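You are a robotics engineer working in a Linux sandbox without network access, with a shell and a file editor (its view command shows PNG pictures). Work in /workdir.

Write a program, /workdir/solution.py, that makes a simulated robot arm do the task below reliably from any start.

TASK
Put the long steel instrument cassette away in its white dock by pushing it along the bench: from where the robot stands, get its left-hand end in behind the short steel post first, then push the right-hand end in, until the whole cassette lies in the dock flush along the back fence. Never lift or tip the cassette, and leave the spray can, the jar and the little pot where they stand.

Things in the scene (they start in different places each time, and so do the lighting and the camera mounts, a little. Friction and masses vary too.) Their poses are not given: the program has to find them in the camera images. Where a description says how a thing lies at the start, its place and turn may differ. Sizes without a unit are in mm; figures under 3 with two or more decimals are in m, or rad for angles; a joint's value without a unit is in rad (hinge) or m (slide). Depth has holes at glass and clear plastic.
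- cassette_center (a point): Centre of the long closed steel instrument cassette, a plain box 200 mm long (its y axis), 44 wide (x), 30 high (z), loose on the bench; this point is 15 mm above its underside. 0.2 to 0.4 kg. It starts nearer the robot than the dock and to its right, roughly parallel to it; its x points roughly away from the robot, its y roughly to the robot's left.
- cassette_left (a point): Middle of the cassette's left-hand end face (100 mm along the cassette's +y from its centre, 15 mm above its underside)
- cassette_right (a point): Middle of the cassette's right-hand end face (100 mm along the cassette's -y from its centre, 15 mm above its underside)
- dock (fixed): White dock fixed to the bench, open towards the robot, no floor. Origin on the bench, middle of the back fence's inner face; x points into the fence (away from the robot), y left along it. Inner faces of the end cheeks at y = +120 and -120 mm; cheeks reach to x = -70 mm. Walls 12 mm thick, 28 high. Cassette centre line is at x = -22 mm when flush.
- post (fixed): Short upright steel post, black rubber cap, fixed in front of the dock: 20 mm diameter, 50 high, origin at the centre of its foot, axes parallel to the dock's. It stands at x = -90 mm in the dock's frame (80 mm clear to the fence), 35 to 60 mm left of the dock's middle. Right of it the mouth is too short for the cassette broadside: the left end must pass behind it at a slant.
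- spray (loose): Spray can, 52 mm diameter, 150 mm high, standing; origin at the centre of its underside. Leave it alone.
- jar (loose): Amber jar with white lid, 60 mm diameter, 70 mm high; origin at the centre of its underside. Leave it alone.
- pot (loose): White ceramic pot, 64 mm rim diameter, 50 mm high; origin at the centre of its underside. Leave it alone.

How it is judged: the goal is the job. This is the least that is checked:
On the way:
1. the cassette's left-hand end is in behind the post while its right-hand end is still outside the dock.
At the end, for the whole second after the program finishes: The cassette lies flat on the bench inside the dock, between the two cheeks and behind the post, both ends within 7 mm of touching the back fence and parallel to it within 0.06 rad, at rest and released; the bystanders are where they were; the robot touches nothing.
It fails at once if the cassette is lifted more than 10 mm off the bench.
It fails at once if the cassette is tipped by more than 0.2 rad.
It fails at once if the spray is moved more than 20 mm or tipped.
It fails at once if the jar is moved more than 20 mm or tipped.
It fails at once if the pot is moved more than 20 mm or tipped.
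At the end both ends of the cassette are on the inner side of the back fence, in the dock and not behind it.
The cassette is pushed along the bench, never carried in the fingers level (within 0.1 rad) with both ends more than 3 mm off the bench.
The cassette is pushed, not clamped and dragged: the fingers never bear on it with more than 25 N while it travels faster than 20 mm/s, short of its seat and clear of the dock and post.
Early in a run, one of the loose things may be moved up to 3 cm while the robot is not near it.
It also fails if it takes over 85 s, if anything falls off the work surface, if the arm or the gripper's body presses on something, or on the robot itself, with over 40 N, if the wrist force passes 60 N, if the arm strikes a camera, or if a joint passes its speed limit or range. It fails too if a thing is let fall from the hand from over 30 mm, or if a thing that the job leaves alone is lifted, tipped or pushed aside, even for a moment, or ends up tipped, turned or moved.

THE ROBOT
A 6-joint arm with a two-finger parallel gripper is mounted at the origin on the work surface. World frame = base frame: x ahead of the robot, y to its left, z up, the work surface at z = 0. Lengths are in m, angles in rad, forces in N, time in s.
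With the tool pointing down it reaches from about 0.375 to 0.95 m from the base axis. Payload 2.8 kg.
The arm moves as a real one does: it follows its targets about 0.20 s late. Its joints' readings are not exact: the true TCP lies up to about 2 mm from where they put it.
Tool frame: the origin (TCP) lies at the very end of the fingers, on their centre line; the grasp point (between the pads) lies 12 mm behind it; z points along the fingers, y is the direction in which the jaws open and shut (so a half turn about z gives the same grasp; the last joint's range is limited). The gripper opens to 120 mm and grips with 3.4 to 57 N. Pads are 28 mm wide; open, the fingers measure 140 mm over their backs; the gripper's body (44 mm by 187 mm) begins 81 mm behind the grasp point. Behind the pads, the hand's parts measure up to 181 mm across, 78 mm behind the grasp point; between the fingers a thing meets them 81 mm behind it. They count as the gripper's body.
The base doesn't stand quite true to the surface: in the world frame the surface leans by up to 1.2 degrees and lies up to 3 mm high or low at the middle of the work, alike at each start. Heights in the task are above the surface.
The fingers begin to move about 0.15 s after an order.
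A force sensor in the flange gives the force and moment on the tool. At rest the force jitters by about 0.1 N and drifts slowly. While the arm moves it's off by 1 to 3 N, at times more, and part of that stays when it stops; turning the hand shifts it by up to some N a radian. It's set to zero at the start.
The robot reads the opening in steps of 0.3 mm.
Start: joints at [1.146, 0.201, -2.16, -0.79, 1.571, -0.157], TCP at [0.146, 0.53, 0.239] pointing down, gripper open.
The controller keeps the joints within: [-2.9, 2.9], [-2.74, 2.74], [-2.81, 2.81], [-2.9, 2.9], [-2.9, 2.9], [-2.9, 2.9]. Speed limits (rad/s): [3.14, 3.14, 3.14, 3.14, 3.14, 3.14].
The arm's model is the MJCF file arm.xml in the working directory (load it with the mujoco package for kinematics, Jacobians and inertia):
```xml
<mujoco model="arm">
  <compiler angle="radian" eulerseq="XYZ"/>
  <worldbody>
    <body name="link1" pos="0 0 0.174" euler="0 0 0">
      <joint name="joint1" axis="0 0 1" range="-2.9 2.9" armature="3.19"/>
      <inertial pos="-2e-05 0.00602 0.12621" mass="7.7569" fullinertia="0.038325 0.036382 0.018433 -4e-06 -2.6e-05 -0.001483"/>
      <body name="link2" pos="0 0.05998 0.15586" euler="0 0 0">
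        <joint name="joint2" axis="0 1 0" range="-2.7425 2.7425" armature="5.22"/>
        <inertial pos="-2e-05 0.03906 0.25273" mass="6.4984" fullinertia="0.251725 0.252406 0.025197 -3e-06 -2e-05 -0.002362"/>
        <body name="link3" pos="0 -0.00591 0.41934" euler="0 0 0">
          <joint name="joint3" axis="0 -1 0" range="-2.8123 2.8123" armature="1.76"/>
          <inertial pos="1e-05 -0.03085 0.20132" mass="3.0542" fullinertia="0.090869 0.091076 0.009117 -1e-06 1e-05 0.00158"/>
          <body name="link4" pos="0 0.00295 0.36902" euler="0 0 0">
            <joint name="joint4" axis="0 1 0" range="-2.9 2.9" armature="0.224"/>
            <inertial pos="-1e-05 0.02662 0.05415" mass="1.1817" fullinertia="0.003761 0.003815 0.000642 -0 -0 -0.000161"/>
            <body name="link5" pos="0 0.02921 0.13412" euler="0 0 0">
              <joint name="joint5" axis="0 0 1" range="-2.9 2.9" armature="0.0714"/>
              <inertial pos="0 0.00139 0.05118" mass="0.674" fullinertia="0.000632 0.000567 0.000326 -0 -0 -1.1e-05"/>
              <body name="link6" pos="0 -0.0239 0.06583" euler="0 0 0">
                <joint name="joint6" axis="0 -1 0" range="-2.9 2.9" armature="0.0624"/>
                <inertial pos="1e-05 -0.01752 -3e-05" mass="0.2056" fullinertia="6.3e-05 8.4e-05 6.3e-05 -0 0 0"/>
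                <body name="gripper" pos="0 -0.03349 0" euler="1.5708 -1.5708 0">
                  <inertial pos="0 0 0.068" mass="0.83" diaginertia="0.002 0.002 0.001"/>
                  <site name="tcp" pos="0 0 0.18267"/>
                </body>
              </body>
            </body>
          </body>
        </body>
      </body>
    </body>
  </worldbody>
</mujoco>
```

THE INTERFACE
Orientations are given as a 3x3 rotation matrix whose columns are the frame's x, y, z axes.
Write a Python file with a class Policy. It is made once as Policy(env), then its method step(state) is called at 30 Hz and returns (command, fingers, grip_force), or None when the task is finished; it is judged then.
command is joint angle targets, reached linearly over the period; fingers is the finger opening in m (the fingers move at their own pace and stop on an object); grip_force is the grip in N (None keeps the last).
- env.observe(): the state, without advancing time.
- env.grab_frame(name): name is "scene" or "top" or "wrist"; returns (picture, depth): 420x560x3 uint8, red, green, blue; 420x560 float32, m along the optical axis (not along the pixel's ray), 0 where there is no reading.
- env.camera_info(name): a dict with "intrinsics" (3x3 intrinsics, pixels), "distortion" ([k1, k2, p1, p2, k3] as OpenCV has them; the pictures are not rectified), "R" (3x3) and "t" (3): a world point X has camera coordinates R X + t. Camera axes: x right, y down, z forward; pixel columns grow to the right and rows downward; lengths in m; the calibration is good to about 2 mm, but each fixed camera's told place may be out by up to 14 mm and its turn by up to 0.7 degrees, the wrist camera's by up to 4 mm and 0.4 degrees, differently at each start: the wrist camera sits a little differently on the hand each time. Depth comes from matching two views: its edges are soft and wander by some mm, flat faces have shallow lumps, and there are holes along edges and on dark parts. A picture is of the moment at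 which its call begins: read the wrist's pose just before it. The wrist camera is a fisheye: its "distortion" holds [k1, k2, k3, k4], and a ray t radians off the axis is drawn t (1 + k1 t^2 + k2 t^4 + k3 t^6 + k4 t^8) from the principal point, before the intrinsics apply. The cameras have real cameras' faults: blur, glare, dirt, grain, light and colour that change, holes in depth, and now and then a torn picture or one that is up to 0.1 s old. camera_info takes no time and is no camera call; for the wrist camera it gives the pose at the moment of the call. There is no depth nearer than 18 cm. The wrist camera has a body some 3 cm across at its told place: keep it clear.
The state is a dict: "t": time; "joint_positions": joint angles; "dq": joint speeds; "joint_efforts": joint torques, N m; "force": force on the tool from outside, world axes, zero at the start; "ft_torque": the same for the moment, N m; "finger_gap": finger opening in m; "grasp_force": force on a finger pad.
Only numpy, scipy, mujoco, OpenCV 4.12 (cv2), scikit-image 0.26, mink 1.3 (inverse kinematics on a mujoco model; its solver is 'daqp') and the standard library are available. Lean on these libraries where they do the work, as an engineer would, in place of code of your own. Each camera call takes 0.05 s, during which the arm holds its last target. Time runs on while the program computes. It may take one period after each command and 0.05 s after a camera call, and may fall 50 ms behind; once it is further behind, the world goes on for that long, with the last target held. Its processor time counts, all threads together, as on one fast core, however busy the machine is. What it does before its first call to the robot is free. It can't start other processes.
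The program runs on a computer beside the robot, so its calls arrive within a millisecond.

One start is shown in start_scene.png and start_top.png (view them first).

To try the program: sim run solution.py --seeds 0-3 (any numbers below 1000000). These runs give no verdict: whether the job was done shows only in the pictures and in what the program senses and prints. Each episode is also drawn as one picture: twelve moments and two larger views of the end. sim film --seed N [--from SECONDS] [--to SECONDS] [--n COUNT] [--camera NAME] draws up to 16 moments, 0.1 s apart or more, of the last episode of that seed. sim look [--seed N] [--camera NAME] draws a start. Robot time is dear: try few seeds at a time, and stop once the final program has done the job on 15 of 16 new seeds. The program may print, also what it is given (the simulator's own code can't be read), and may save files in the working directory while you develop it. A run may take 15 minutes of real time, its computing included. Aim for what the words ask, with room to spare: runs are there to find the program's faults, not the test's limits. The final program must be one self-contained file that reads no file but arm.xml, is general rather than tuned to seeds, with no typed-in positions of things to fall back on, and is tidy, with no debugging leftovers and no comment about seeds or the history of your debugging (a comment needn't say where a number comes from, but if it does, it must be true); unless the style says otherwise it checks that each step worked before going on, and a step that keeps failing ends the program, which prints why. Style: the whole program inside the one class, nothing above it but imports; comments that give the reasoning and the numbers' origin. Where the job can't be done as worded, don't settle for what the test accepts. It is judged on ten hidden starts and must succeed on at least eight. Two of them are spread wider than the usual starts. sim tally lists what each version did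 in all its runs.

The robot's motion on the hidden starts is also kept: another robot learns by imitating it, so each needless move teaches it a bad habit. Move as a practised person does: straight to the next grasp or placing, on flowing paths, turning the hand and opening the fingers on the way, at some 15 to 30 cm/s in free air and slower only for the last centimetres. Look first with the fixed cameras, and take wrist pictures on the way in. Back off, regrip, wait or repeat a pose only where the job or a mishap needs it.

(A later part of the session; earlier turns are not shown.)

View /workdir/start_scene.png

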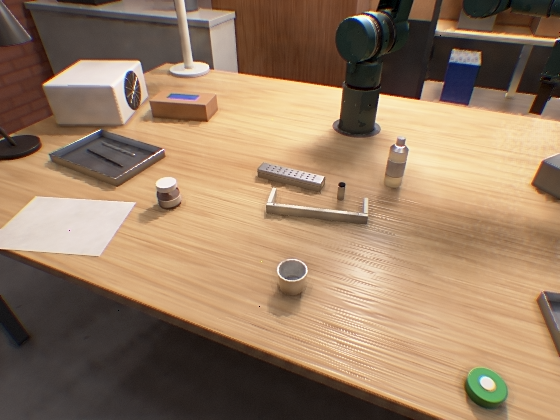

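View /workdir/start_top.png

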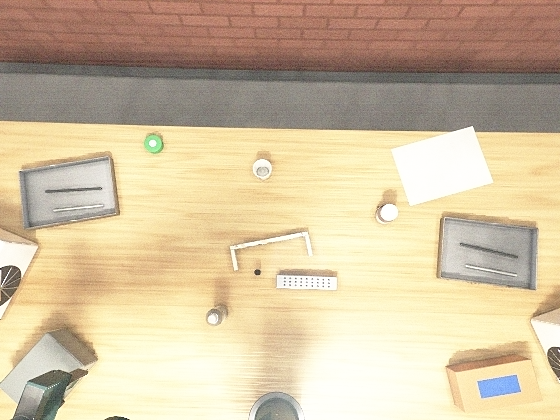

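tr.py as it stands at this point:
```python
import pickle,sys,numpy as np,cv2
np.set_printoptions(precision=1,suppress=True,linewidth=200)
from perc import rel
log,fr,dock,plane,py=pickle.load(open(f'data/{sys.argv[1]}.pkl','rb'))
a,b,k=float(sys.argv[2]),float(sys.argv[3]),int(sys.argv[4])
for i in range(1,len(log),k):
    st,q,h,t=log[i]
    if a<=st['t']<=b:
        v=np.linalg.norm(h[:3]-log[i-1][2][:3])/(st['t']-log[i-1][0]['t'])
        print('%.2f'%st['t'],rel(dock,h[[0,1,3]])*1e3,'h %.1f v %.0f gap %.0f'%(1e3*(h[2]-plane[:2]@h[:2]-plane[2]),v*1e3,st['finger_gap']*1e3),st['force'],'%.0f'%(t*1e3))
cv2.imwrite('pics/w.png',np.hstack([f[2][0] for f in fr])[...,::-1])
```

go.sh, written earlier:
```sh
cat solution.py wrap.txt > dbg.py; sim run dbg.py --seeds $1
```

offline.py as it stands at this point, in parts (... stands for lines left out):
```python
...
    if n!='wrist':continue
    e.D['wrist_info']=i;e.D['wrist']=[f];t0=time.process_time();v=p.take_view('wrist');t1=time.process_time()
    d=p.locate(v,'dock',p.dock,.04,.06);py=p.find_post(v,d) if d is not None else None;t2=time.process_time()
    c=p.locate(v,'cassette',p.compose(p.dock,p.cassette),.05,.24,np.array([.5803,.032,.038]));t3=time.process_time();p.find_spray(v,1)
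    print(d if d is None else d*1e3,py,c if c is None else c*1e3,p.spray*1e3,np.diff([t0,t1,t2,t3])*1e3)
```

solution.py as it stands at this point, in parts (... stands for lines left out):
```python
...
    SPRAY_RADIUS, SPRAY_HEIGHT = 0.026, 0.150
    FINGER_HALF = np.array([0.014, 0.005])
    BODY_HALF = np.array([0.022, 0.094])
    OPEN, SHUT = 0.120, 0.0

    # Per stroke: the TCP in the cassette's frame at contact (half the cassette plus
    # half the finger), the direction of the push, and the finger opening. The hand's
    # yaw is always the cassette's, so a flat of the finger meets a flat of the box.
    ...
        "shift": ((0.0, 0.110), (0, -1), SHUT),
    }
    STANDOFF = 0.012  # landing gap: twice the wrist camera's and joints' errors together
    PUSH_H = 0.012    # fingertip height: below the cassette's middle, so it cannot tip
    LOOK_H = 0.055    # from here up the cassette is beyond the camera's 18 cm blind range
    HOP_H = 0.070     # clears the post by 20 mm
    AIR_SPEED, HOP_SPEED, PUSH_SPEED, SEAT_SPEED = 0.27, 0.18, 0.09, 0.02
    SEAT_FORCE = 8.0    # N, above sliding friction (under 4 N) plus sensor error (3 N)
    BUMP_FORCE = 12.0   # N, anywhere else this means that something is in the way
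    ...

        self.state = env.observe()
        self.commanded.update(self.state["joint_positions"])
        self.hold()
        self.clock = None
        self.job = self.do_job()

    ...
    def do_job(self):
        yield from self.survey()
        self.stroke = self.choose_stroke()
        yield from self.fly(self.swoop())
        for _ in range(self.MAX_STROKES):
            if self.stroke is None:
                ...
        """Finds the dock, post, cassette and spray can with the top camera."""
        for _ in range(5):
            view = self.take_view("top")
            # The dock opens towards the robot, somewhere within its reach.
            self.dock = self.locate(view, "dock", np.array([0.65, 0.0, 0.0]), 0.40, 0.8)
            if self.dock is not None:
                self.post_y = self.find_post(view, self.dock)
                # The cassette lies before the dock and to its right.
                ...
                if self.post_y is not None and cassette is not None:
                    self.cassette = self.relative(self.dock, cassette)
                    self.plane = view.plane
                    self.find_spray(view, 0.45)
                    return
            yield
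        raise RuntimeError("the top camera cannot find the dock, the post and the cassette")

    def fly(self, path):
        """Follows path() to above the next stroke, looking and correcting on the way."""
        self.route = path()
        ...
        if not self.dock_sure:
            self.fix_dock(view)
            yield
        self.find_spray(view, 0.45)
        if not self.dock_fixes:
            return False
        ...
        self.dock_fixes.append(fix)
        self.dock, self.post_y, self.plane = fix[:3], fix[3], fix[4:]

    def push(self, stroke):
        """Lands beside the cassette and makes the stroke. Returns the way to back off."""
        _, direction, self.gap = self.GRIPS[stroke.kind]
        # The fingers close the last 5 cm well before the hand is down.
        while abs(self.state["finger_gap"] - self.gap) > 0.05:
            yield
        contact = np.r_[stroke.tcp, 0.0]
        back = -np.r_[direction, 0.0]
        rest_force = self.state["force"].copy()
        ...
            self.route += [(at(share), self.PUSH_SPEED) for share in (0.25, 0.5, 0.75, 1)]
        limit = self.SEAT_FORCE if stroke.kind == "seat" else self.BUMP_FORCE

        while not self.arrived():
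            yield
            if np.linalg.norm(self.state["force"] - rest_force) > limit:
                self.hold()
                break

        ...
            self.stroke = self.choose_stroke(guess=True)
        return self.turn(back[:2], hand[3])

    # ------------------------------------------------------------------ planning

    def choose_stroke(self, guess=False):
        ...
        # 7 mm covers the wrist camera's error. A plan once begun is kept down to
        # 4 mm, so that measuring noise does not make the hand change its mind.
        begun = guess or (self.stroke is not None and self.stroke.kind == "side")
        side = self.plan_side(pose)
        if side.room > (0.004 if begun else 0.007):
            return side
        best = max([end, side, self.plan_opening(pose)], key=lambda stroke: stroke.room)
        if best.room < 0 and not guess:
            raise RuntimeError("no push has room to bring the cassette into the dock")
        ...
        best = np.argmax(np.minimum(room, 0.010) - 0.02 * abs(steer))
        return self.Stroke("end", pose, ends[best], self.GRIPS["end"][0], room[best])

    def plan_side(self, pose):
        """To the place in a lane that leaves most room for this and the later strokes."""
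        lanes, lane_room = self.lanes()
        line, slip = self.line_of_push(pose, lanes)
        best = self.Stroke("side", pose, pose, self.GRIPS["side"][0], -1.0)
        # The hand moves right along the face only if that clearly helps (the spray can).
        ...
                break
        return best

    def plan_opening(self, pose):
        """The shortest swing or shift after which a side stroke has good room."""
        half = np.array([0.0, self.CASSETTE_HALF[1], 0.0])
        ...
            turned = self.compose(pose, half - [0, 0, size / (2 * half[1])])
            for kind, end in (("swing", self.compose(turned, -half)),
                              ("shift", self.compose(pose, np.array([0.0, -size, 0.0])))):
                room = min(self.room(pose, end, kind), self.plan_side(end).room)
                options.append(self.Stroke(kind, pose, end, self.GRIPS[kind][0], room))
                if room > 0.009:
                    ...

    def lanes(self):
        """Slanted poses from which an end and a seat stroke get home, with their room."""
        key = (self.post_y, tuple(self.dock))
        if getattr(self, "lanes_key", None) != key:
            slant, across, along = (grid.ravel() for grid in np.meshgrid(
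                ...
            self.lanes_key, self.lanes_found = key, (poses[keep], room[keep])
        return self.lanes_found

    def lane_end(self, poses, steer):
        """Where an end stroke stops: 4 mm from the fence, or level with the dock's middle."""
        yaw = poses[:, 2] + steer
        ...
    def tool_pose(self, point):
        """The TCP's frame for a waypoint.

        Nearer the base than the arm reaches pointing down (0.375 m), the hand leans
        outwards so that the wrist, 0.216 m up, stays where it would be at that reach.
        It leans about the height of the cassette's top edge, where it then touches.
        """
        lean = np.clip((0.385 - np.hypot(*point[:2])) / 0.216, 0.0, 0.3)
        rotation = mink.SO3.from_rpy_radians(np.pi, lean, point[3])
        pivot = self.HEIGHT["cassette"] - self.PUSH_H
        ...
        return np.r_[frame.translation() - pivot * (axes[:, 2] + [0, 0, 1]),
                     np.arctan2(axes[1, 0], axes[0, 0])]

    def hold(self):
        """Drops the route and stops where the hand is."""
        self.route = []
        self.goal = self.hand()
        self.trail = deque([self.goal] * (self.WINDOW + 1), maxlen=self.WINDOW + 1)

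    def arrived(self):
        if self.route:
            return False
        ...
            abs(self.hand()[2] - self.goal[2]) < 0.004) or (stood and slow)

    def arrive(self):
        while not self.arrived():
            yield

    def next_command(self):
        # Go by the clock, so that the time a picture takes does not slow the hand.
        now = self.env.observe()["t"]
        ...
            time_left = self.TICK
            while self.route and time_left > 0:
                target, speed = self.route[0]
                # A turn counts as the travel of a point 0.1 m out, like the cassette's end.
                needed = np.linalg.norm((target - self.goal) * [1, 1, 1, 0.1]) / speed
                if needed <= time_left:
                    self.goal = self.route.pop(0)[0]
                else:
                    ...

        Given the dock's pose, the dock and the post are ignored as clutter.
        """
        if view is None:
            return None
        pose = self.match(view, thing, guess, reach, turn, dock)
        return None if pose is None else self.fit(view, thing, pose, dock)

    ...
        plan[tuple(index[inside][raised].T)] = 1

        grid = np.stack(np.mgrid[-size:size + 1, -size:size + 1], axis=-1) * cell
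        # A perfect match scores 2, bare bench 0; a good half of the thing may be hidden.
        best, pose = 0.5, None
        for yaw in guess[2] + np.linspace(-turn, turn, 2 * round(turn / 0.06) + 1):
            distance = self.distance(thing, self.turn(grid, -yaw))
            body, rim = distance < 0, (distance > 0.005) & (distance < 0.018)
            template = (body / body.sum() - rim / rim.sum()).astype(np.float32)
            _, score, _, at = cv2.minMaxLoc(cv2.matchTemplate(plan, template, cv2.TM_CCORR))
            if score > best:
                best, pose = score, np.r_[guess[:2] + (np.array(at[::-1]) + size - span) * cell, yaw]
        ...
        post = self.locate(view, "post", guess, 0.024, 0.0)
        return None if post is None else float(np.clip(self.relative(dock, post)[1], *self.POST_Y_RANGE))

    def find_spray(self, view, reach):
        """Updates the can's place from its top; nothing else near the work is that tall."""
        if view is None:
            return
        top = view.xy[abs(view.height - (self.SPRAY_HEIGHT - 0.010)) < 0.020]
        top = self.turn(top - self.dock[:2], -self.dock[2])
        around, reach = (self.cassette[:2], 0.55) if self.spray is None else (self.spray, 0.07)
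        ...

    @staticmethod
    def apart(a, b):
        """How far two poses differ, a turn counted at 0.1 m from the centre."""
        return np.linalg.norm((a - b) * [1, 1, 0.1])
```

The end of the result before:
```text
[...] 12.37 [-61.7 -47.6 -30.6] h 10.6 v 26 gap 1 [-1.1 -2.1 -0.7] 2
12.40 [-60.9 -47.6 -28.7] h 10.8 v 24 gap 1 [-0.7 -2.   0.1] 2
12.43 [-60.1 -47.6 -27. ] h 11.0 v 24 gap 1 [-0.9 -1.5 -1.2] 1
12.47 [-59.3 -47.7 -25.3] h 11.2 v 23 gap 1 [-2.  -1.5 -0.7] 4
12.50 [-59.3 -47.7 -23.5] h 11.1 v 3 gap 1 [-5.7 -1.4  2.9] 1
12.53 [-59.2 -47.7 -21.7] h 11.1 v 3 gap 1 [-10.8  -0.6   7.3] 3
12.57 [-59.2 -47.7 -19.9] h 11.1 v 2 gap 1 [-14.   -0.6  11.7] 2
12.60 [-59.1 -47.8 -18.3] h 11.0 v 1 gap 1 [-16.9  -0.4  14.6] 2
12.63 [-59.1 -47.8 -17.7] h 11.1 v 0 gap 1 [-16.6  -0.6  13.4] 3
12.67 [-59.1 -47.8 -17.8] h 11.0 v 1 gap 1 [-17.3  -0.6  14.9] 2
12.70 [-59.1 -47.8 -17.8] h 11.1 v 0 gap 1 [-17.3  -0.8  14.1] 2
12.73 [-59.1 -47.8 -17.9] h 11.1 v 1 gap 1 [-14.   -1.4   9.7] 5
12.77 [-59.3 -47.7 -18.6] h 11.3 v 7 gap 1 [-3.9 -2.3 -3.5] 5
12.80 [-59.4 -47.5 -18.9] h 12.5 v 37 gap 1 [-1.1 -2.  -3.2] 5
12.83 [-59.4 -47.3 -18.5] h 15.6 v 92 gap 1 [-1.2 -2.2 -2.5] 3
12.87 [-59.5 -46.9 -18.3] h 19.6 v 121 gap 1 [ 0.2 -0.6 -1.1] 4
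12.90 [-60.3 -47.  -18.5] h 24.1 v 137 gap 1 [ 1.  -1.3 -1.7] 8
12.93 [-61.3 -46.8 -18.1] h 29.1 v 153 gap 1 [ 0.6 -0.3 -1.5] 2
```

```bash
cd /workdir; cat > ed.py <<'E'
s=open('solution.py').read()
def rep(a,b):
    global s
    assert s.count(a)==1,(s.count(a),a)
    s=s.replace(a,b)
def between(a,b,new):
    global s
    i=s.index(a);j=s.index(b,i);s=s[:i]+new+s[j:]
rep("PUSH_H = 0.012    # fingertip height: below the cassette's middle, so it cannot tip","PUSH_H = 0.014    # fingertip height: half way up the cassette, clear of the bench")
rep("0.27, 0.18, 0.09, 0.02","0.27, 0.18, 0.09, 0.015")
rep("yield from self.fly(self.swoop())","yield from self.fly(self.swoop(), first=True)")
rep("self.find_spray(view, 0.45)\n                    return","self.find_spray(view)\n                    return")
between("    def fly(self","    def push(self",'''    def fly(self, path, first=False):
        """Follows path() to above the next stroke, looking and correcting on the way."""
        self.route = path()
        if (yield from self.look_until_sure(path, first)):
            return
        # A clear view from higher up, at rest, is the last resort.
        overlook = self.airborne(np.array([-0.12, -0.05, 0.0]), 0.20)
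        self.route = [(overlook, self.HOP_SPEED)]
        yield from self.arrive()
        for _ in range(6):
            if (yield from self.look(with_dock=first)):
                self.stroke = self.choose_stroke()
                self.route = [(self.hover(), self.HOP_SPEED)]
                return
        raise RuntimeError("the wrist camera cannot make out the dock and the cassette")

    def look_until_sure(self, path, first):
        """Takes wrist pictures in passing until the cassette's pose is confirmed."""
        next_look, late_looks = 0.0, 0
        while late_looks < 4:
            yield
            hand = self.hand()
            to_go = np.linalg.norm((hand - self.hover())[:3])
            high = hand[2] - self.bench_z(hand) > self.LOOK_H
            # The dock comes into view some 0.35 m before the end of the way in.
            if not high or to_go > 0.35 or self.state["t"] < next_look:
                continue
            next_look = self.state["t"] + (0.23 if first else 0.15)
            late_looks += not self.route
            confirmed = yield from self.look(with_dock=first and to_go > 0.15)
            if confirmed:
                self.stroke = self.choose_stroke()
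            self.route = path()[-max(len(self.route), 1):]
            # Things may be moved while the hand is far off, so the last word is a near one.
            if confirmed and (to_go < 0.11 or not first):
                return True
        return False

    def look(self, with_dock):
        """One wrist picture. True if it agrees with the last belief about the cassette.

        A stale or torn picture gives a wrong pose, so no picture is trusted alone.
        """
        view = self.take_view("wrist")
        yield
        if view is None:
            return False
        if with_dock or not self.dock_sure:
            self.fix_dock(view)
            yield
        if not self.dock_fixes:
            return False
        self.find_spray(view)
        seen = self.locate(view, "cassette", self.compose(self.dock, self.cassette),
                           0.05, 0.24, self.dock)
        yield
        if seen is None:
            return False
        before, self.cassette = self.cassette, self.relative(self.dock, seen)
        return self.dock_sure and self.apart(before, self.cassette) < 0.006

    def fix_dock(self, view):
        """Takes dock, post and bench from the largest group of wrist pictures that agree."""
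        dock = self.locate(view, "dock", self.dock, 0.04, 0.06)
        post_y = None if dock is None else self.find_post(view, dock)
        if post_y is None:
            return
        self.dock_fixes.append(np.r_[dock, post_y, view.plane])
        group = max(([other for other in self.dock_fixes if self.apart(fix[:3], other[:3]) < 0.003]
                     for fix in reversed(self.dock_fixes)), key=len)
        fix = np.mean(group, axis=0)
        self.dock, self.post_y, self.plane = fix[:3], fix[3], fix[4:]
        self.dock_sure = len(group) > 1

''')
between("        # The fingers close the last 5 cm","        contact = np.r_",'''        # The fingers cover 28 cm/s, so they finish their last 9 cm before the hand is down.
        while abs(self.state["finger_gap"] - self.gap) > 0.09:
            yield
''')
between("        while not self.arrived():\n            yield\n            if np","    # ------------------------------------------------------------------ planning",'''        away = self.turn(back[:2], at(1)[3])

        # The hop may be ordered 3 mm early: the smoothing finishes the stroke first.
        self.cassette = stroke.end
        while not self.arrived(0.003):
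            yield
            if np.linalg.norm(self.state["force"] - rest_force) > limit:
                # Stop and ease off at once. If the hand got down, the cassette lies against it.
                hand = self.hand()
                self.hold(hand + np.r_[0.001 * away, 0.0, 0.0])
                landed = hand[2] - self.bench_z(hand) < self.PUSH_H + 0.008
                touching = self.compose(self.relative(self.dock, hand[[0, 1, 3]]), -contact)
                self.cassette = touching if landed else stroke.start
                break
        self.stroke = None if stroke.kind == "seat" else self.choose_stroke(guess=True)
        return away

''')
rep('''    def hold(self):
        """Drops the route and stops where the hand is."""
        self.route = []
        self.goal = self.hand()
''','''    def hold(self, point):
        """Drops the route and stops at a point without smoothing."""
        self.route = []
        self.goal = point
''')
rep("        self.hold()\n","        self.hold(self.hand())\n")
between("    def arrived(self","    def next_command",'''    def arrived(self, tolerance):
        if self.route:
            return False
        # Once the goal has stood for the whole window and the arm is still, it gets no nearer.
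        settled = np.array_equal(self.trail[0], self.goal) and abs(self.state["dq"]).max() < 0.01
        return settled or self.apart(self.hand(), self.goal) < tolerance

    def arrive(self):
        while not self.arrived(0.003):
            yield

''')
rep('''                # A turn counts as the travel of a point 0.1 m out, like the cassette's end.
                needed = np.linalg.norm((target - self.goal) * [1, 1, 1, 0.1]) / speed
''','''                needed = self.apart(target, self.goal) / speed
''')
rep('''"""How far two poses differ, a turn counted at 0.1 m from the centre."""
        return np.linalg.norm((a - b) * [1, 1, 0.1])''','''"""How far two poses or waypoints differ; yaw counts as at the cassette's end, 0.1 m out."""
        return np.hypot(np.linalg.norm((a - b)[:-1]), 0.1 * (a[-1] - b[-1]))''')
between("    def find_spray(","        top = view.xy",'''    def find_spray(self, view):
        """Updates the can's place from its top; nothing else near the work is that tall."""
''')
rep('''        if view is None:
            return None
        pose = self.match''','''        pose = self.match''')
rep('''            # The dock opens towards the robot, somewhere within its reach.
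            self.dock = self.locate(view, "dock", np.array([0.65, 0.0, 0.0]), 0.40, 0.8)
''','''            # The dock is sought all over the arm's reach, opening roughly towards the robot.
            middle = np.array([np.mean(self.REACH), 0.0, 0.0])
            self.dock = None if view is None else self.locate(view, "dock", middle, 0.40, 0.8)
''')
rep("    OPEN, SHUT = 0.120, 0.0\n","    OPEN, SHUT = 0.120, 0.0\n    REACH = (0.375, 0.95)\n")
rep('''        Nearer the base than the arm reaches pointing down (0.375 m), the hand leans
        outwards so that the wrist, 0.216 m up, stays where it would be at that reach.''','''        Within 1 cm of the arm's inner reach and nearer, the hand leans outwards so
        that the wrist, 0.216 m up, comes no closer to the base.''')
rep("(0.385 - np.hypot","(self.REACH[0] + 0.01 - np.hypot")
rep('''        # A perfect match scores 2, bare bench 0; a good half of the thing may be hidden.
''','''        # Where a partial view leaves the place open, a slight cost keeps it at the guess.
        shifts = np.mgrid[size - span:span - size + 1, size - span:span - size + 1] * cell
        cost = 0.05 * np.hypot(*shifts) / reach
        # A perfect match scores 2, bare bench 0; a good half of the thing may be hidden.
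''')
rep("cv2.TM_CCORR))","cv2.TM_CCORR) - cost)")
rep("        side = self.plan_side(pose)\n","        lanes = self.lanes()\n        side = self.plan_side(pose, *lanes)\n")
rep("self.plan_opening(pose)]","self.plan_opening(pose, lanes)]")
rep("def plan_side(self, pose):","def plan_side(self, pose, lanes, lane_room):")
rep("        lanes, lane_room = self.lanes()\n","")
rep("def plan_opening(self, pose):","def plan_opening(self, pose, lanes):")
rep("self.plan_side(end).room","self.plan_side(end, *lanes).room")
between("        key = (self.post_y","    def lane_end",'''        # Under 15 degrees the lane is no wider than the cassette; over 28 the cassette
        # meets the fence before its right end is past the cheek.
        slant, across, along = (grid.ravel() for grid in np.meshgrid(
            np.radians(np.arange(15, 29, 1.5)),
            np.arange(-0.072, -0.035, 0.003), np.arange(-0.23, -0.09, 0.008)))
        poses = np.c_[self.turn(np.c_[across, along], -slant), -slant]
        ends = self.lane_end(poses, 0.0)
        room = np.minimum(self.room(poses, ends, "end"), self.room(ends, self.home(ends), "seat"))
        keep = (room > 0.002) & (ends[:, 1] > -0.020)
        return poses[keep], room[keep]

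''')
open('solution.py','w').write(s)
E
python3 ed.py; sed -i 's/def look(s):/def look(s,with_dock):/; s/super().look()/super().look(with_dock)/' wrap.txt; sed -i 's/find_spray(v,1)/find_spray(v)/' offline.py; OPENBLAS_NUM_THREADS=1 python3 offline.py | head -12; sh go.sh 0,6,10,11
```

```text
0 [ 699.3  114.5 -225.2] [-162.2  -89.4 -229.9] 59 [-237.8   68.2] side [-101.3 -106.3 -340.3] (-0.036, 0.02) 9.7 0.366 0.030
1 [575.6 239.3 201.5] [-163.6 -154.9   29.2] 47 [-160.4  139.4] side [-115.8 -162.2 -314.2] (-0.036, 0.02) 8.2 0.468 0.046
2 [ 696.9  -13.5 -191.6] [-170.1 -110.3 -166.5] 53 [-271.5  276.3] side [-113.1 -124.2 -392.7] (-0.036, 0.02) 14.6 0.468 0.048
3 [579.3  19.5  40. ] [-159.  -150.4   -8.1] 47 [-175.9  239.4] side [-118.5 -158.  -366.5] (-0.036, 0.02) 9.7 0.477 0.043
4 [ 637.8  -20.3 -183.2] [-152.7 -117.8  -45.7] 45 [-279.   319.2] side [-109.8 -127.1 -366.5] (-0.036, 0.02) 11.3 0.358 0.036
5 [ 633.4    6.4 -103.6] [-179.2  -85.5 -139. ] 47 [-257.5  280. ] side [-109.8 -106.5 -418.9] (-0.036, 0.02) 12.3 0.374 0.036
6 [620.1  -6.8 -52.3] [-159.6 -150.9  163.5] 51 [-244.6  311. ] swing [-172.  -152.1   38.5] (0.036, -0.145) 9.1 0.419 0.033
7 [ 696.    26.4 -127.6] [-155.9 -123.1  -91.2] 57 [-315.4  190.7] side [-116.2 -131.6 -392.7] (-0.036, 0.02) 16.0 0.391 0.032
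8 [685.9  98.1 111.9] [-176.1 -125.1 -111.3] 45 [-275.1  194.5] side [-119.2 -138.9 -392.7] (-0.036, 0.02) 11.3 0.428 0.031
9 [717.1   7.8 118.7] [-179.4 -126.4 -219.7] 58 [-294.2  381.5] side [-122.3 -146.3 -392.7] (-0.036, 0.02) 16.3 0.385 0.054
10 [ 638.5   39.5 -174.3] [-165.2  -91.3  -71. ] 35 [-252.3  254.5] side [ -98.4 -105.7 -366.5] (-0.036, 0.02) 9.7 0.482 0.049
11 [ 582.9  -58.3 -196.8] [-153.4 -113.   -20.4] 55 [-195.6  275.8] side [-106.6 -121.4 -340.3] (-0.036, 0.02) 11.4 0.408 0.049
seed 0: ran (14.05 s, 0.1 s of it while the program computed)
  peaks (forces smoothed over 0.04 s; joint_speed as a share of its limit): {'wrist_N': 20.95, 'joint_speed': 0.22}
  printed:
      look 1.28 h=229 0 False [-162.2  -89.4 -229.9] d [0. 0. 0.] False
      look 1.53 h=230 0 False [-162.2  -89.4 -229.9] d [0. 0. 0.] False
      look 1.78 h=230 0 False [-162.2  -89.4 -229.9] d [0. 0. 0.] False
      look 2.03 h=229 0 False [-162.2  -89.4 -229.9] d [0. 0. 0.] False
      look 2.28 h=228 1 False [-164.1  -88.6 -244.1] d [ -1.9   0.8 -14.2] False
      look 2.53 h=222 2 True [-163.7  -88.4 -242.8] d [0.4 0.2 1.3] True
      look 2.78 h=201 2 True [-164.   -89.  -241.2] d [-0.2 -0.5  1.6] True
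      look 3.03 h=180 2 True [-164.   -88.9 -240.7] d [-0.1  0.1  0.5] True
    side t=3.15 [-164.   -88.9 -240.7] -> [-107.  -109.4 -392.7] (-0.036, 0.0) room 14.4
      pushed t=5.15 [-107.  -109.4 -392.7] Fmax 3.8
      look 5.68 h=52 2 True [-107.6 -110.6 -393. ] d [-0.6 -1.2 -0.3] True
    end t=5.80 [-107.6 -110.6 -393. ] -> [ -62.6   -2.1 -393. ] (0.0, -0.11) room 16.3
      pushed t=8.37 [ -62.6   -2.1 -393. ] Fmax 2.4
      look 8.93 h=54 2 True [ -65.1   -2.1 -394. ] d [-2.5 -0.  -1.1] True
    seat t=9.05 [ -65.1   -2.1 -394. ] -> [-22.    2.9   0. ] (-0.036, -0.05) room 14.1
      pushed t=11.42 [-20.7   3.  -21.4] Fmax 10.8
      look 11.98 h=55 2 True [-21.8   0.4  -2.7] d [-1.1 -2.6 18.7] True
    Done: the cassette lies flush in the dock.
    end t=12.6 dock [ 695.1  117.3 -205.1] post 58 spray [-233.6   68.2] maxstep 0.046 file r_695_117
seed 6: ran (18.14 s, 0.11 s of it while the program computed)
  peaks (forces smoothed over 0.04 s; joint_speed as a share of its limit): {'wrist_N': 19.43, 'joint_speed': 0.23}
  printed:
      look 2.79 h=218 1 False [-159.5 -150.3  155.7] d [ 0.1  0.5 -7.8] False
      look 3.04 h=209 2 True [-159.6 -150.1  153.4] d [-0.1  0.3 -2.3] True
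      look 3.29 h=193 3 True [-159.2 -150.8  154.8] d [ 0.5 -0.7  1.5] True
      look 3.54 h=172 4 True [-161.5 -138.7  153.5] d [-2.4 12.1 -1.3] False
      look 3.79 h=151 4 True [-158.6 -158.3  151.1] d [  2.9 -19.7  -2.4] False
      look 4.04 h=127 4 True [-159.4 -151.7  151.5] d [-0.9  6.7  0.4] False
      look 4.29 h=98 4 True [-159.3 -151.9  145. ] d [ 0.1 -0.3 -6.5] True
    swing t=4.41 [-159.3 -151.9  145. ] -> [-171.8 -153.    20. ] (0.036, -0.145) room 9.1
      pushed t=5.67 [-171.8 -153.    20. ] Fmax 2.6
      look 6.24 h=64 4 True [-167.1 -151.9  -27.4] d [  4.7   1.1 -47.4] False
      look 6.39 h=71 4 True [-169.1 -151.9   -6.4] d [-2.  0. 21.] True
    side t=6.51 [-169.1 -151.9   -6.4] -> [-120.  -159.1 -340.3] (-0.036, 0.02) room 9.8
      pushed t=8.71 [-120.  -159.1 -340.3] Fmax 5.1
      look 9.24 h=57 4 True [-117.5 -156.7 -339.3] d [2.4 2.4 1. ] True
    end t=9.36 [-117.5 -156.7 -339.3] -> [ -62.2    0.  -339.3] (0.0, -0.11) room 10.6
      pushed t=12.56 [ -62.2    0.  -339.3] Fmax 4.7
      look 13.12 h=59 4 True [ -67.3   -9.3 -346.3] d [-5.  -9.3 -7. ] False
      look 13.28 h=68 4 True [ -64.1   -0.3 -339.4] d [3.2 9.  7. ] False
      look 13.43 h=66 4 True [ -63.9   -0.2 -333.6] d [0.2 0.1 5.8] True
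    seat t=13.54 [ -63.9   -0.2 -333.6] -> [-22.    4.8   0. ] (-0.036, -0.05) room 9.3
      pushed t=15.61 [-22.2   4.8 -22.3] Fmax 9.0
      look 16.18 h=60 4 True [-21.6   2.9   0.9] d [ 0.6 -1.9 23.2] True
    Done: the cassette lies flush in the dock.
    end t=16.7 dock [624.7  -3.8 -52.1] post 51 spray [-244.6  311. ] maxstep 0.049 file r_625_-4
seed 10: ran (13.85 s, 0.08 s of it while the program computed)
  peaks (forces smoothed over 0.04 s; joint_speed as a share of its limit): {'wrist_N': 20.45, 'joint_speed': 0.29}
  printed:
      look 1.63 h=229 0 False [-165.2  -91.3  -71. ] d [0. 0. 0.] False
      look 1.88 h=228 0 False [-165.2  -91.3  -71. ] d [0. 0. 0.] False
      look 2.13 h=225 1 False [-166.9  -89.2  -80.8] d [-1.8  2.1 -9.8] False
      look 2.38 h=219 2 True [-166.7  -88.   -81. ] d [ 0.2  1.2 -0.2] True
      look 2.63 h=201 3 True [-166.3  -87.6  -86.9] d [ 0.4  0.4 -5.9] True
      look 2.88 h=166 3 True [-166.3  -87.9  -84.4] d [-0.1 -0.3  2.5] True
      look 3.13 h=131 3 True [-166.3  -88.   -86.6] d [ 0.  -0.2 -2.2] True
    side t=3.25 [-166.3  -88.   -86.6] -> [ -98.4 -105.7 -366.5] (-0.036, 0.02) room 9.7
      pushed t=5.08 [ -98.4 -105.7 -366.5] Fmax 4.6
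      look 5.62 h=50 3 True [ -98.4 -105.7 -364.9] d [0.1 0.1 1.6] True
    end t=5.73 [ -98.4 -105.7 -364.9] -> [ -60.2   -5.8 -364.9] (0.0, -0.11) room 9.6
      pushed t=8.30 [ -60.2   -5.8 -364.9] Fmax 2.9
      look 8.87 h=52 3 True [ -60.1   -2.6 -365.1] d [ 0.2  3.2 -0.1] True
    seat t=8.98 [ -60.1   -2.6 -365.1] -> [-22.    2.4   0. ] (-0.036, -0.05) room 10.4
      pushed t=11.32 [-20.2   2.4 -20.4] Fmax 12.4
      look 11.88 h=54 3 True [-21.5   0.2  -0.1] d [-1.3 -2.2 20.4] True
    Done: the cassette lies flush in the dock.
    end t=12.4 dock [ 643.5   42.1 -151.3] post 38 spray [-244.4  260.5] maxstep 0.046 file r_644_42
seed 11: ran (14.5 s, 0.07 s of it while the program computed)
  peaks (forces smoothed over 0.04 s; joint_speed as a share of its limit): {'wrist_N': 16.65, 'joint_speed': 0.32}
  printed:
      look 1.98 h=230 1 False [-152.7 -113.8  -11. ] d [ 0.7 -0.8  9.4] False
      look 2.23 h=226 2 True [-151.6 -113.3   -4.5] d [1.1 0.5 6.5] True
      look 2.48 h=221 3 True [-151.6 -114.    -2.3] d [-0.  -0.7  2.2] True
      look 2.73 h=212 4 True [-151.6 -112.6   -4.2] d [ 0.   1.4 -1.9] True
      look 2.98 h=185 5 True [-151.5 -112.2   -5.9] d [ 0.   0.4 -1.7] True
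      look 3.23 h=153 5 True [-151.5 -112.1   -5.6] d [-0.   0.1  0.3] True
      look 3.48 h=120 5 True [-151.7 -112.    -3.8] d [-0.2  0.1  1.8] True
    side t=3.60 [-151.7 -112.    -3.8] -> [-106.6 -121.4 -340.3] (-0.036, 0.02) room 12.1
      pushed t=5.23 [-106.6 -121.4 -340.3] Fmax 4.2
      look 5.77 h=53 5 True [-107.3 -120.2 -342.8] d [-0.7  1.2 -2.4] True
    end t=5.88 [-107.3 -120.2 -342.8] -> [ -64.4    0.  -342.8] (0.0, -0.11) room 11.6
      pushed t=8.65 [ -64.4    0.  -342.8] Fmax 4.6
      look 9.22 h=56 5 True [ -68.1  -10.4 -351.5] d [ -3.7 -10.4  -8.7] False
      look 9.37 h=65 5 True [ -65.1   -1.4 -347.6] d [3.1 9.  3.9] False
      look 9.52 h=63 5 True [ -65.1   -1.3 -338.7] d [-0.   0.1  8.9] True
    seat t=9.63 [ -65.1   -1.3 -338.7] -> [-22.    3.7   0. ] (-0.036, -0.05) room 11.2
      pushed t=11.93 [-20.1   3.7 -16.1] Fmax 8.0
      look 12.47 h=54 5 True [-22.2   0.9   2.1] d [-2.1 -2.8 18.2] True
    Done: the cassette lies flush in the dock.
    end t=13.1 dock [ 595.6  -60.7 -206.5] post 58 spray [-196.1  272.2] maxstep 0.049 file r_596_-61
seed 0 drawn, picture: /workdir/pics/film_18_0.png
seed 6 drawn, picture: /workdir/pics/film_18_6.png
seed 10 drawn, picture: /workdir/pics/film_18_10.png
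seed 11 drawn, picture: /workdir/pics/film_18_11.png
4 run
```

View /workdir/pics/film_18_0.png

View /workdir/pics/film_18_6.png

```bash
cd /workdir; python3 tr.py r_695_117 2 6.2 3; python3 tr.py r_596_-61 3.4 6.2 3
```

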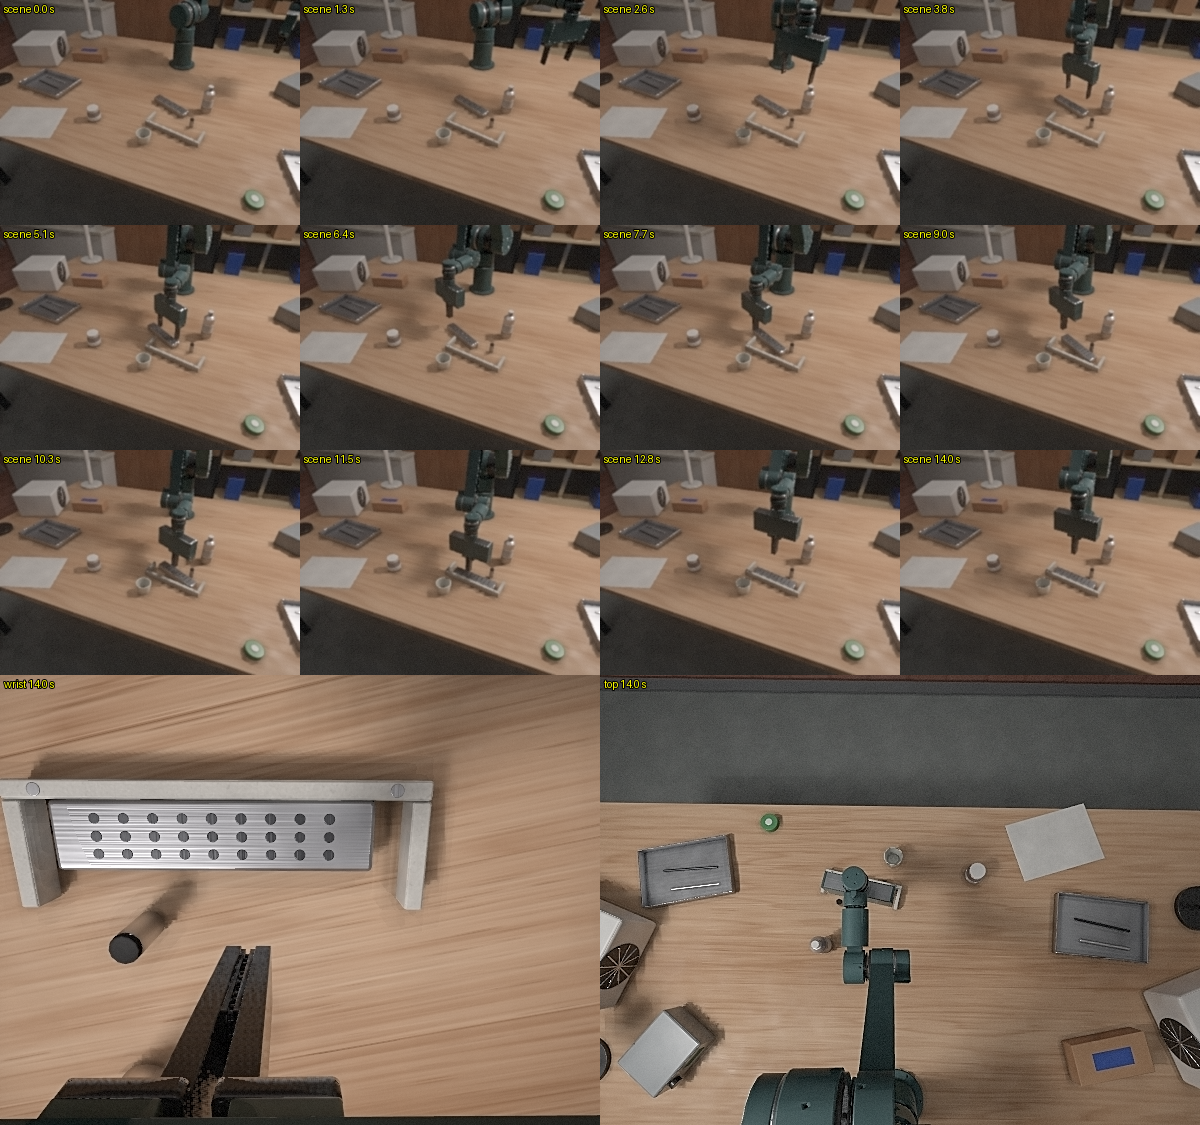

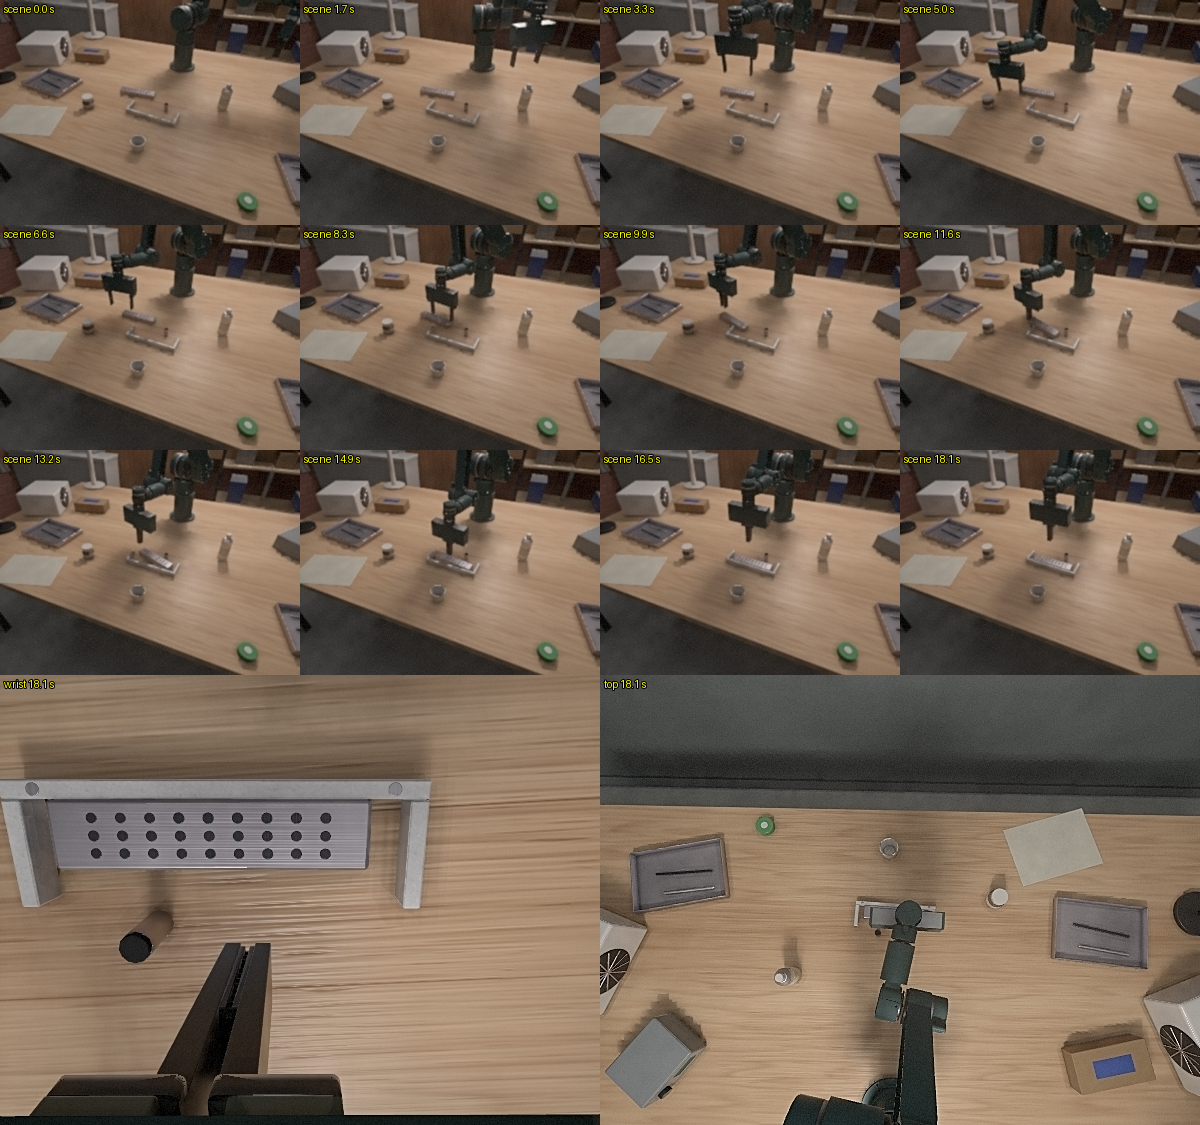

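```text
2.03 [-239.5  131.3  281.5] h 235.4 v 275 gap 120 [ 5.3 -3.5  0.7] 31
2.18 [-209.   111.   149.9] h 234.1 v 200 gap 120 [ 2.5 -3.2  0.5] 1
2.28 [-188.4   94.2   51.7] h 232.9 v 276 gap 120 [ 5.8 -3.5  0.7] 25
2.43 [-164.2   67.6  -85. ] h 229.4 v 197 gap 120 [ 4.3 -3.8  0.2] 6
2.53 [-150.5   45.3 -171.1] h 226.7 v 273 gap 120 [ 2.6 -6.6  0.9] 26
2.68 [-145.7   13.5 -239. ] h 215.9 v 211 gap 120 [ 4.1 -7.  -1.1] 33
2.78 [-153.    -4.8 -237.9] h 205.1 v 235 gap 120 [ 5.4 -6.9 -1.7] 27
2.93 [-166.1  -25.1 -234.7] h 191.4 v 139 gap 120 [ 4.6 -5.   0.3] 3
3.03 [-171.2  -37.  -239.2] h 184.5 v 147 gap 120 [ 5.2 -6.6  2. ] 27
3.18 [-183.8  -53.5 -243.8] h 169.1 v 137 gap 120 [ 4.2 -6.6 -0.4] 1
3.28 [-194.1  -64.2 -243.4] h 161.6 v 185 gap 120 [ 3.9 -6.6  0.5] 1
3.38 [-204.2  -72.5 -243.2] h 150.3 v 164 gap 120 [ 3.4 -6.7  0.6] 1
3.48 [-208.7  -76.2 -243.1] h 135.4 v 164 gap 120 [ 3.1 -6.   0.7] 1
3.58 [-209.1  -76.8 -242.9] h 117.9 v 181 gap 120 [ 4.  -6.9  0.7] 1
3.68 [-208.9  -76.8 -242.8] h 99.6 v 183 gap 120 [ 4.  -6.5  0.6] 1
3.78 [-209.1  -76.8 -242.8] h 81.3 v 186 gap 120 [ 4.1 -7.2  1.3] 2
3.88 [-211.3  -77.3 -242.8] h 62.3 v 193 gap 120 [ 5.2 -7.1  0.4] 1
3.98 [-213.5  -77.7 -242.8] h 44.0 v 171 gap 120 [ 3.  -6.2  0.9] 0
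4.08 [-213.5  -77.7 -242.8] h 29.7 v 130 gap 120 [ 4.2 -7.4 -0. ] 1
4.18 [-213.4  -77.7 -242.5] h 19.4 v 90 gap 120 [ 3.4 -7.1 -0.5] 1
4.28 [-210.5  -78.4 -241.5] h 13.9 v 59 gap 120 [ 3.3 -6.5 -0.9] 1
4.38 [-202.2  -79.2 -243.4] h 14.8 v 108 gap 120 [ 2.2 -6.4  0.1] 1
4.48 [-195.1  -80.9 -249.9] h 14.3 v 61 gap 120 [ 1.9 -5.1  1.4] 2
4.58 [-187.3  -83.2 -270. ] h 13.5 v 88 gap 120 [ 3.3 -6.3  1.2] 1
4.68 [-179.1  -85.6 -292.5] h 12.9 v 86 gap 120 [ 2.3 -7.5  1.8] 2
4.78 [-170.9  -87.9 -315. ] h 12.5 v 86 gap 120 [ 1.9 -6.7  0.7] 1
4.88 [-162.5  -90.1 -337.2] h 12.5 v 87 gap 120 [ 2.9 -6.7  1.3] 2
4.98 [-154.1  -92.3 -359.2] h 12.6 v 88 gap 120 [ 3.5 -7.4  0.3] 1
5.08 [-145.9  -94.4 -379. ] h 13.2 v 81 gap 120 [ 3.  -7.  -0.5] 1
5.18 [-140.9  -95.5 -390.3] h 13.8 v 33 gap 120 [ 2.6 -8.1  0.2] 1
5.28 [-140.3  -95.7 -392.8] h 13.7 v 1 gap 120 [ 3.1 -7.5  0.8] 1
5.38 [-140.3  -95.7 -394.3] h 14.7 v 25 gap 120 [ 2.8 -6.6 -0.3] 3
5.48 [-140.6  -95.9 -397.4] h 22.5 v 106 gap 120 [ 3.7 -8.  -0.9] 2
5.58 [-143.   -95.8 -398.7] h 37.4 v 174 gap 120 [ 2.3 -7.6 -0.1] 1
5.68 [-143.   -95.8 -398.8] h 55.6 v 173 gap 120 [ 3.8 -7.9  1.3] 27
5.83 [-145.2 -105.7 -392.3] h 68.9 v 108 gap 120 [ 4.6 -5.5  0.7] 1
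5.93 [-149.3 -125.  -393.6] h 66.7 v 215 gap 120 [ 4.4 -7.1  0.4] 2
6.03 [-151.  -144.2 -394.5] h 66.1 v 195 gap 106 [ 4.1 -7.3  0.4] 1
6.13 [-151.6 -162.7 -394.7] h 66.7 v 185 gap 80 [ 2.5 -8.   0.2] 1
3.45 [-166.8  -61.9   -6.5] h 128.0 v 191 gap 120 [0.7 0.8 2.5] 1
3.60 [-179.3  -74.8   -8.1] h 105.0 v 182 gap 120 [-1.7  0.4 -0.2] 48
3.70 [-184.8  -82.7   -7.3] h 92.1 v 196 gap 120 [-1.5  2.3  1.5] 1
3.80 [-192.8  -88.9   -7.8] h 76.7 v 166 gap 120 [-1.7  1.3  0.1] 0
3.90 [-195.8  -92.2   -7.4] h 63.3 v 139 gap 120 [-1.3  1.4  0.2] 2
4.00 [-199.7  -91.6   -6.4] h 47.0 v 186 gap 120 [-1.1  2.3  1.2] 1
4.10 [-200.6  -91.4   -6.2] h 32.1 v 133 gap 120 [-0.9  0.7  0.6] 1
4.20 [-200.6  -91.4   -6.2] h 21.3 v 95 gap 120 [-1.9  2.3 -0.3] 1
4.30 [-198.6  -92.    -6.1] h 14.9 v 57 gap 120 [-1.9  1.7 -1.3] 1
4.40 [-190.7  -94.1  -11.7] h 15.1 v 87 gap 120 [-0.2  1.5  2.8] 1
4.50 [-186.4  -93.   -32.3] h 12.4 v 67 gap 120 [-1.9  1.7  0.5] 1
4.60 [-178.9  -92.6  -71.9] h 12.5 v 75 gap 120 [-2.8  2.6  0.7] 1
4.70 [-171.3  -92.3 -118.8] h 12.6 v 76 gap 120 [-1.1  2.1  0.3] 2
4.80 [-163.7  -92.  -166.6] h 12.6 v 76 gap 120 [-1.7  2.7  1.5] 1
4.90 [-156.2  -91.8 -214.3] h 12.6 v 75 gap 120 [-2.7  2.9  0.6] 2
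5.00 [-148.6  -91.7 -261.6] h 12.5 v 76 gap 120 [-2.1  0.7  1.3] 1
5.10 [-141.3  -91.7 -305.3] h 12.5 v 69 gap 120 [-2.5  2.   1.1] 1
5.20 [-136.4  -91.7 -333.1] h 12.6 v 36 gap 120 [-1.   2.1  0.7] 2
5.30 [-135.   -91.4 -341.3] h 12.9 v 8 gap 120 [-1.5  2.6  0.5] 4
5.40 [-134.8  -91.  -341.9] h 13.4 v 8 gap 120 [-1.6  2.4  0.7] 2
5.50 [-133.6  -90.8 -341.5] h 16.3 v 54 gap 120 [-0.5  2.3 -0.6] 1
5.60 [-136.4  -89.6 -341. ] h 26.2 v 128 gap 120 [-1.2  1.9 -0. ] 1
5.70 [-137.8  -89.1 -340.7] h 43.2 v 185 gap 120 [-1.8  0.7  0.3] 1
5.85 [-137.8  -93.5 -336.3] h 65.1 v 133 gap 120 [-0.8  1.3  2.1] 39
5.95 [-139.3 -105.5 -333.9] h 68.7 v 169 gap 120 [0.  2.9 1. ] 1
6.05 [-143.2 -124.1 -336.4] h 67.2 v 183 gap 119 [-1.3  2.1  0.8] 0
6.15 [-146.  -142.3 -337.6] h 66.4 v 180 gap 98 [-0.9  2.6  2. ] 1
```

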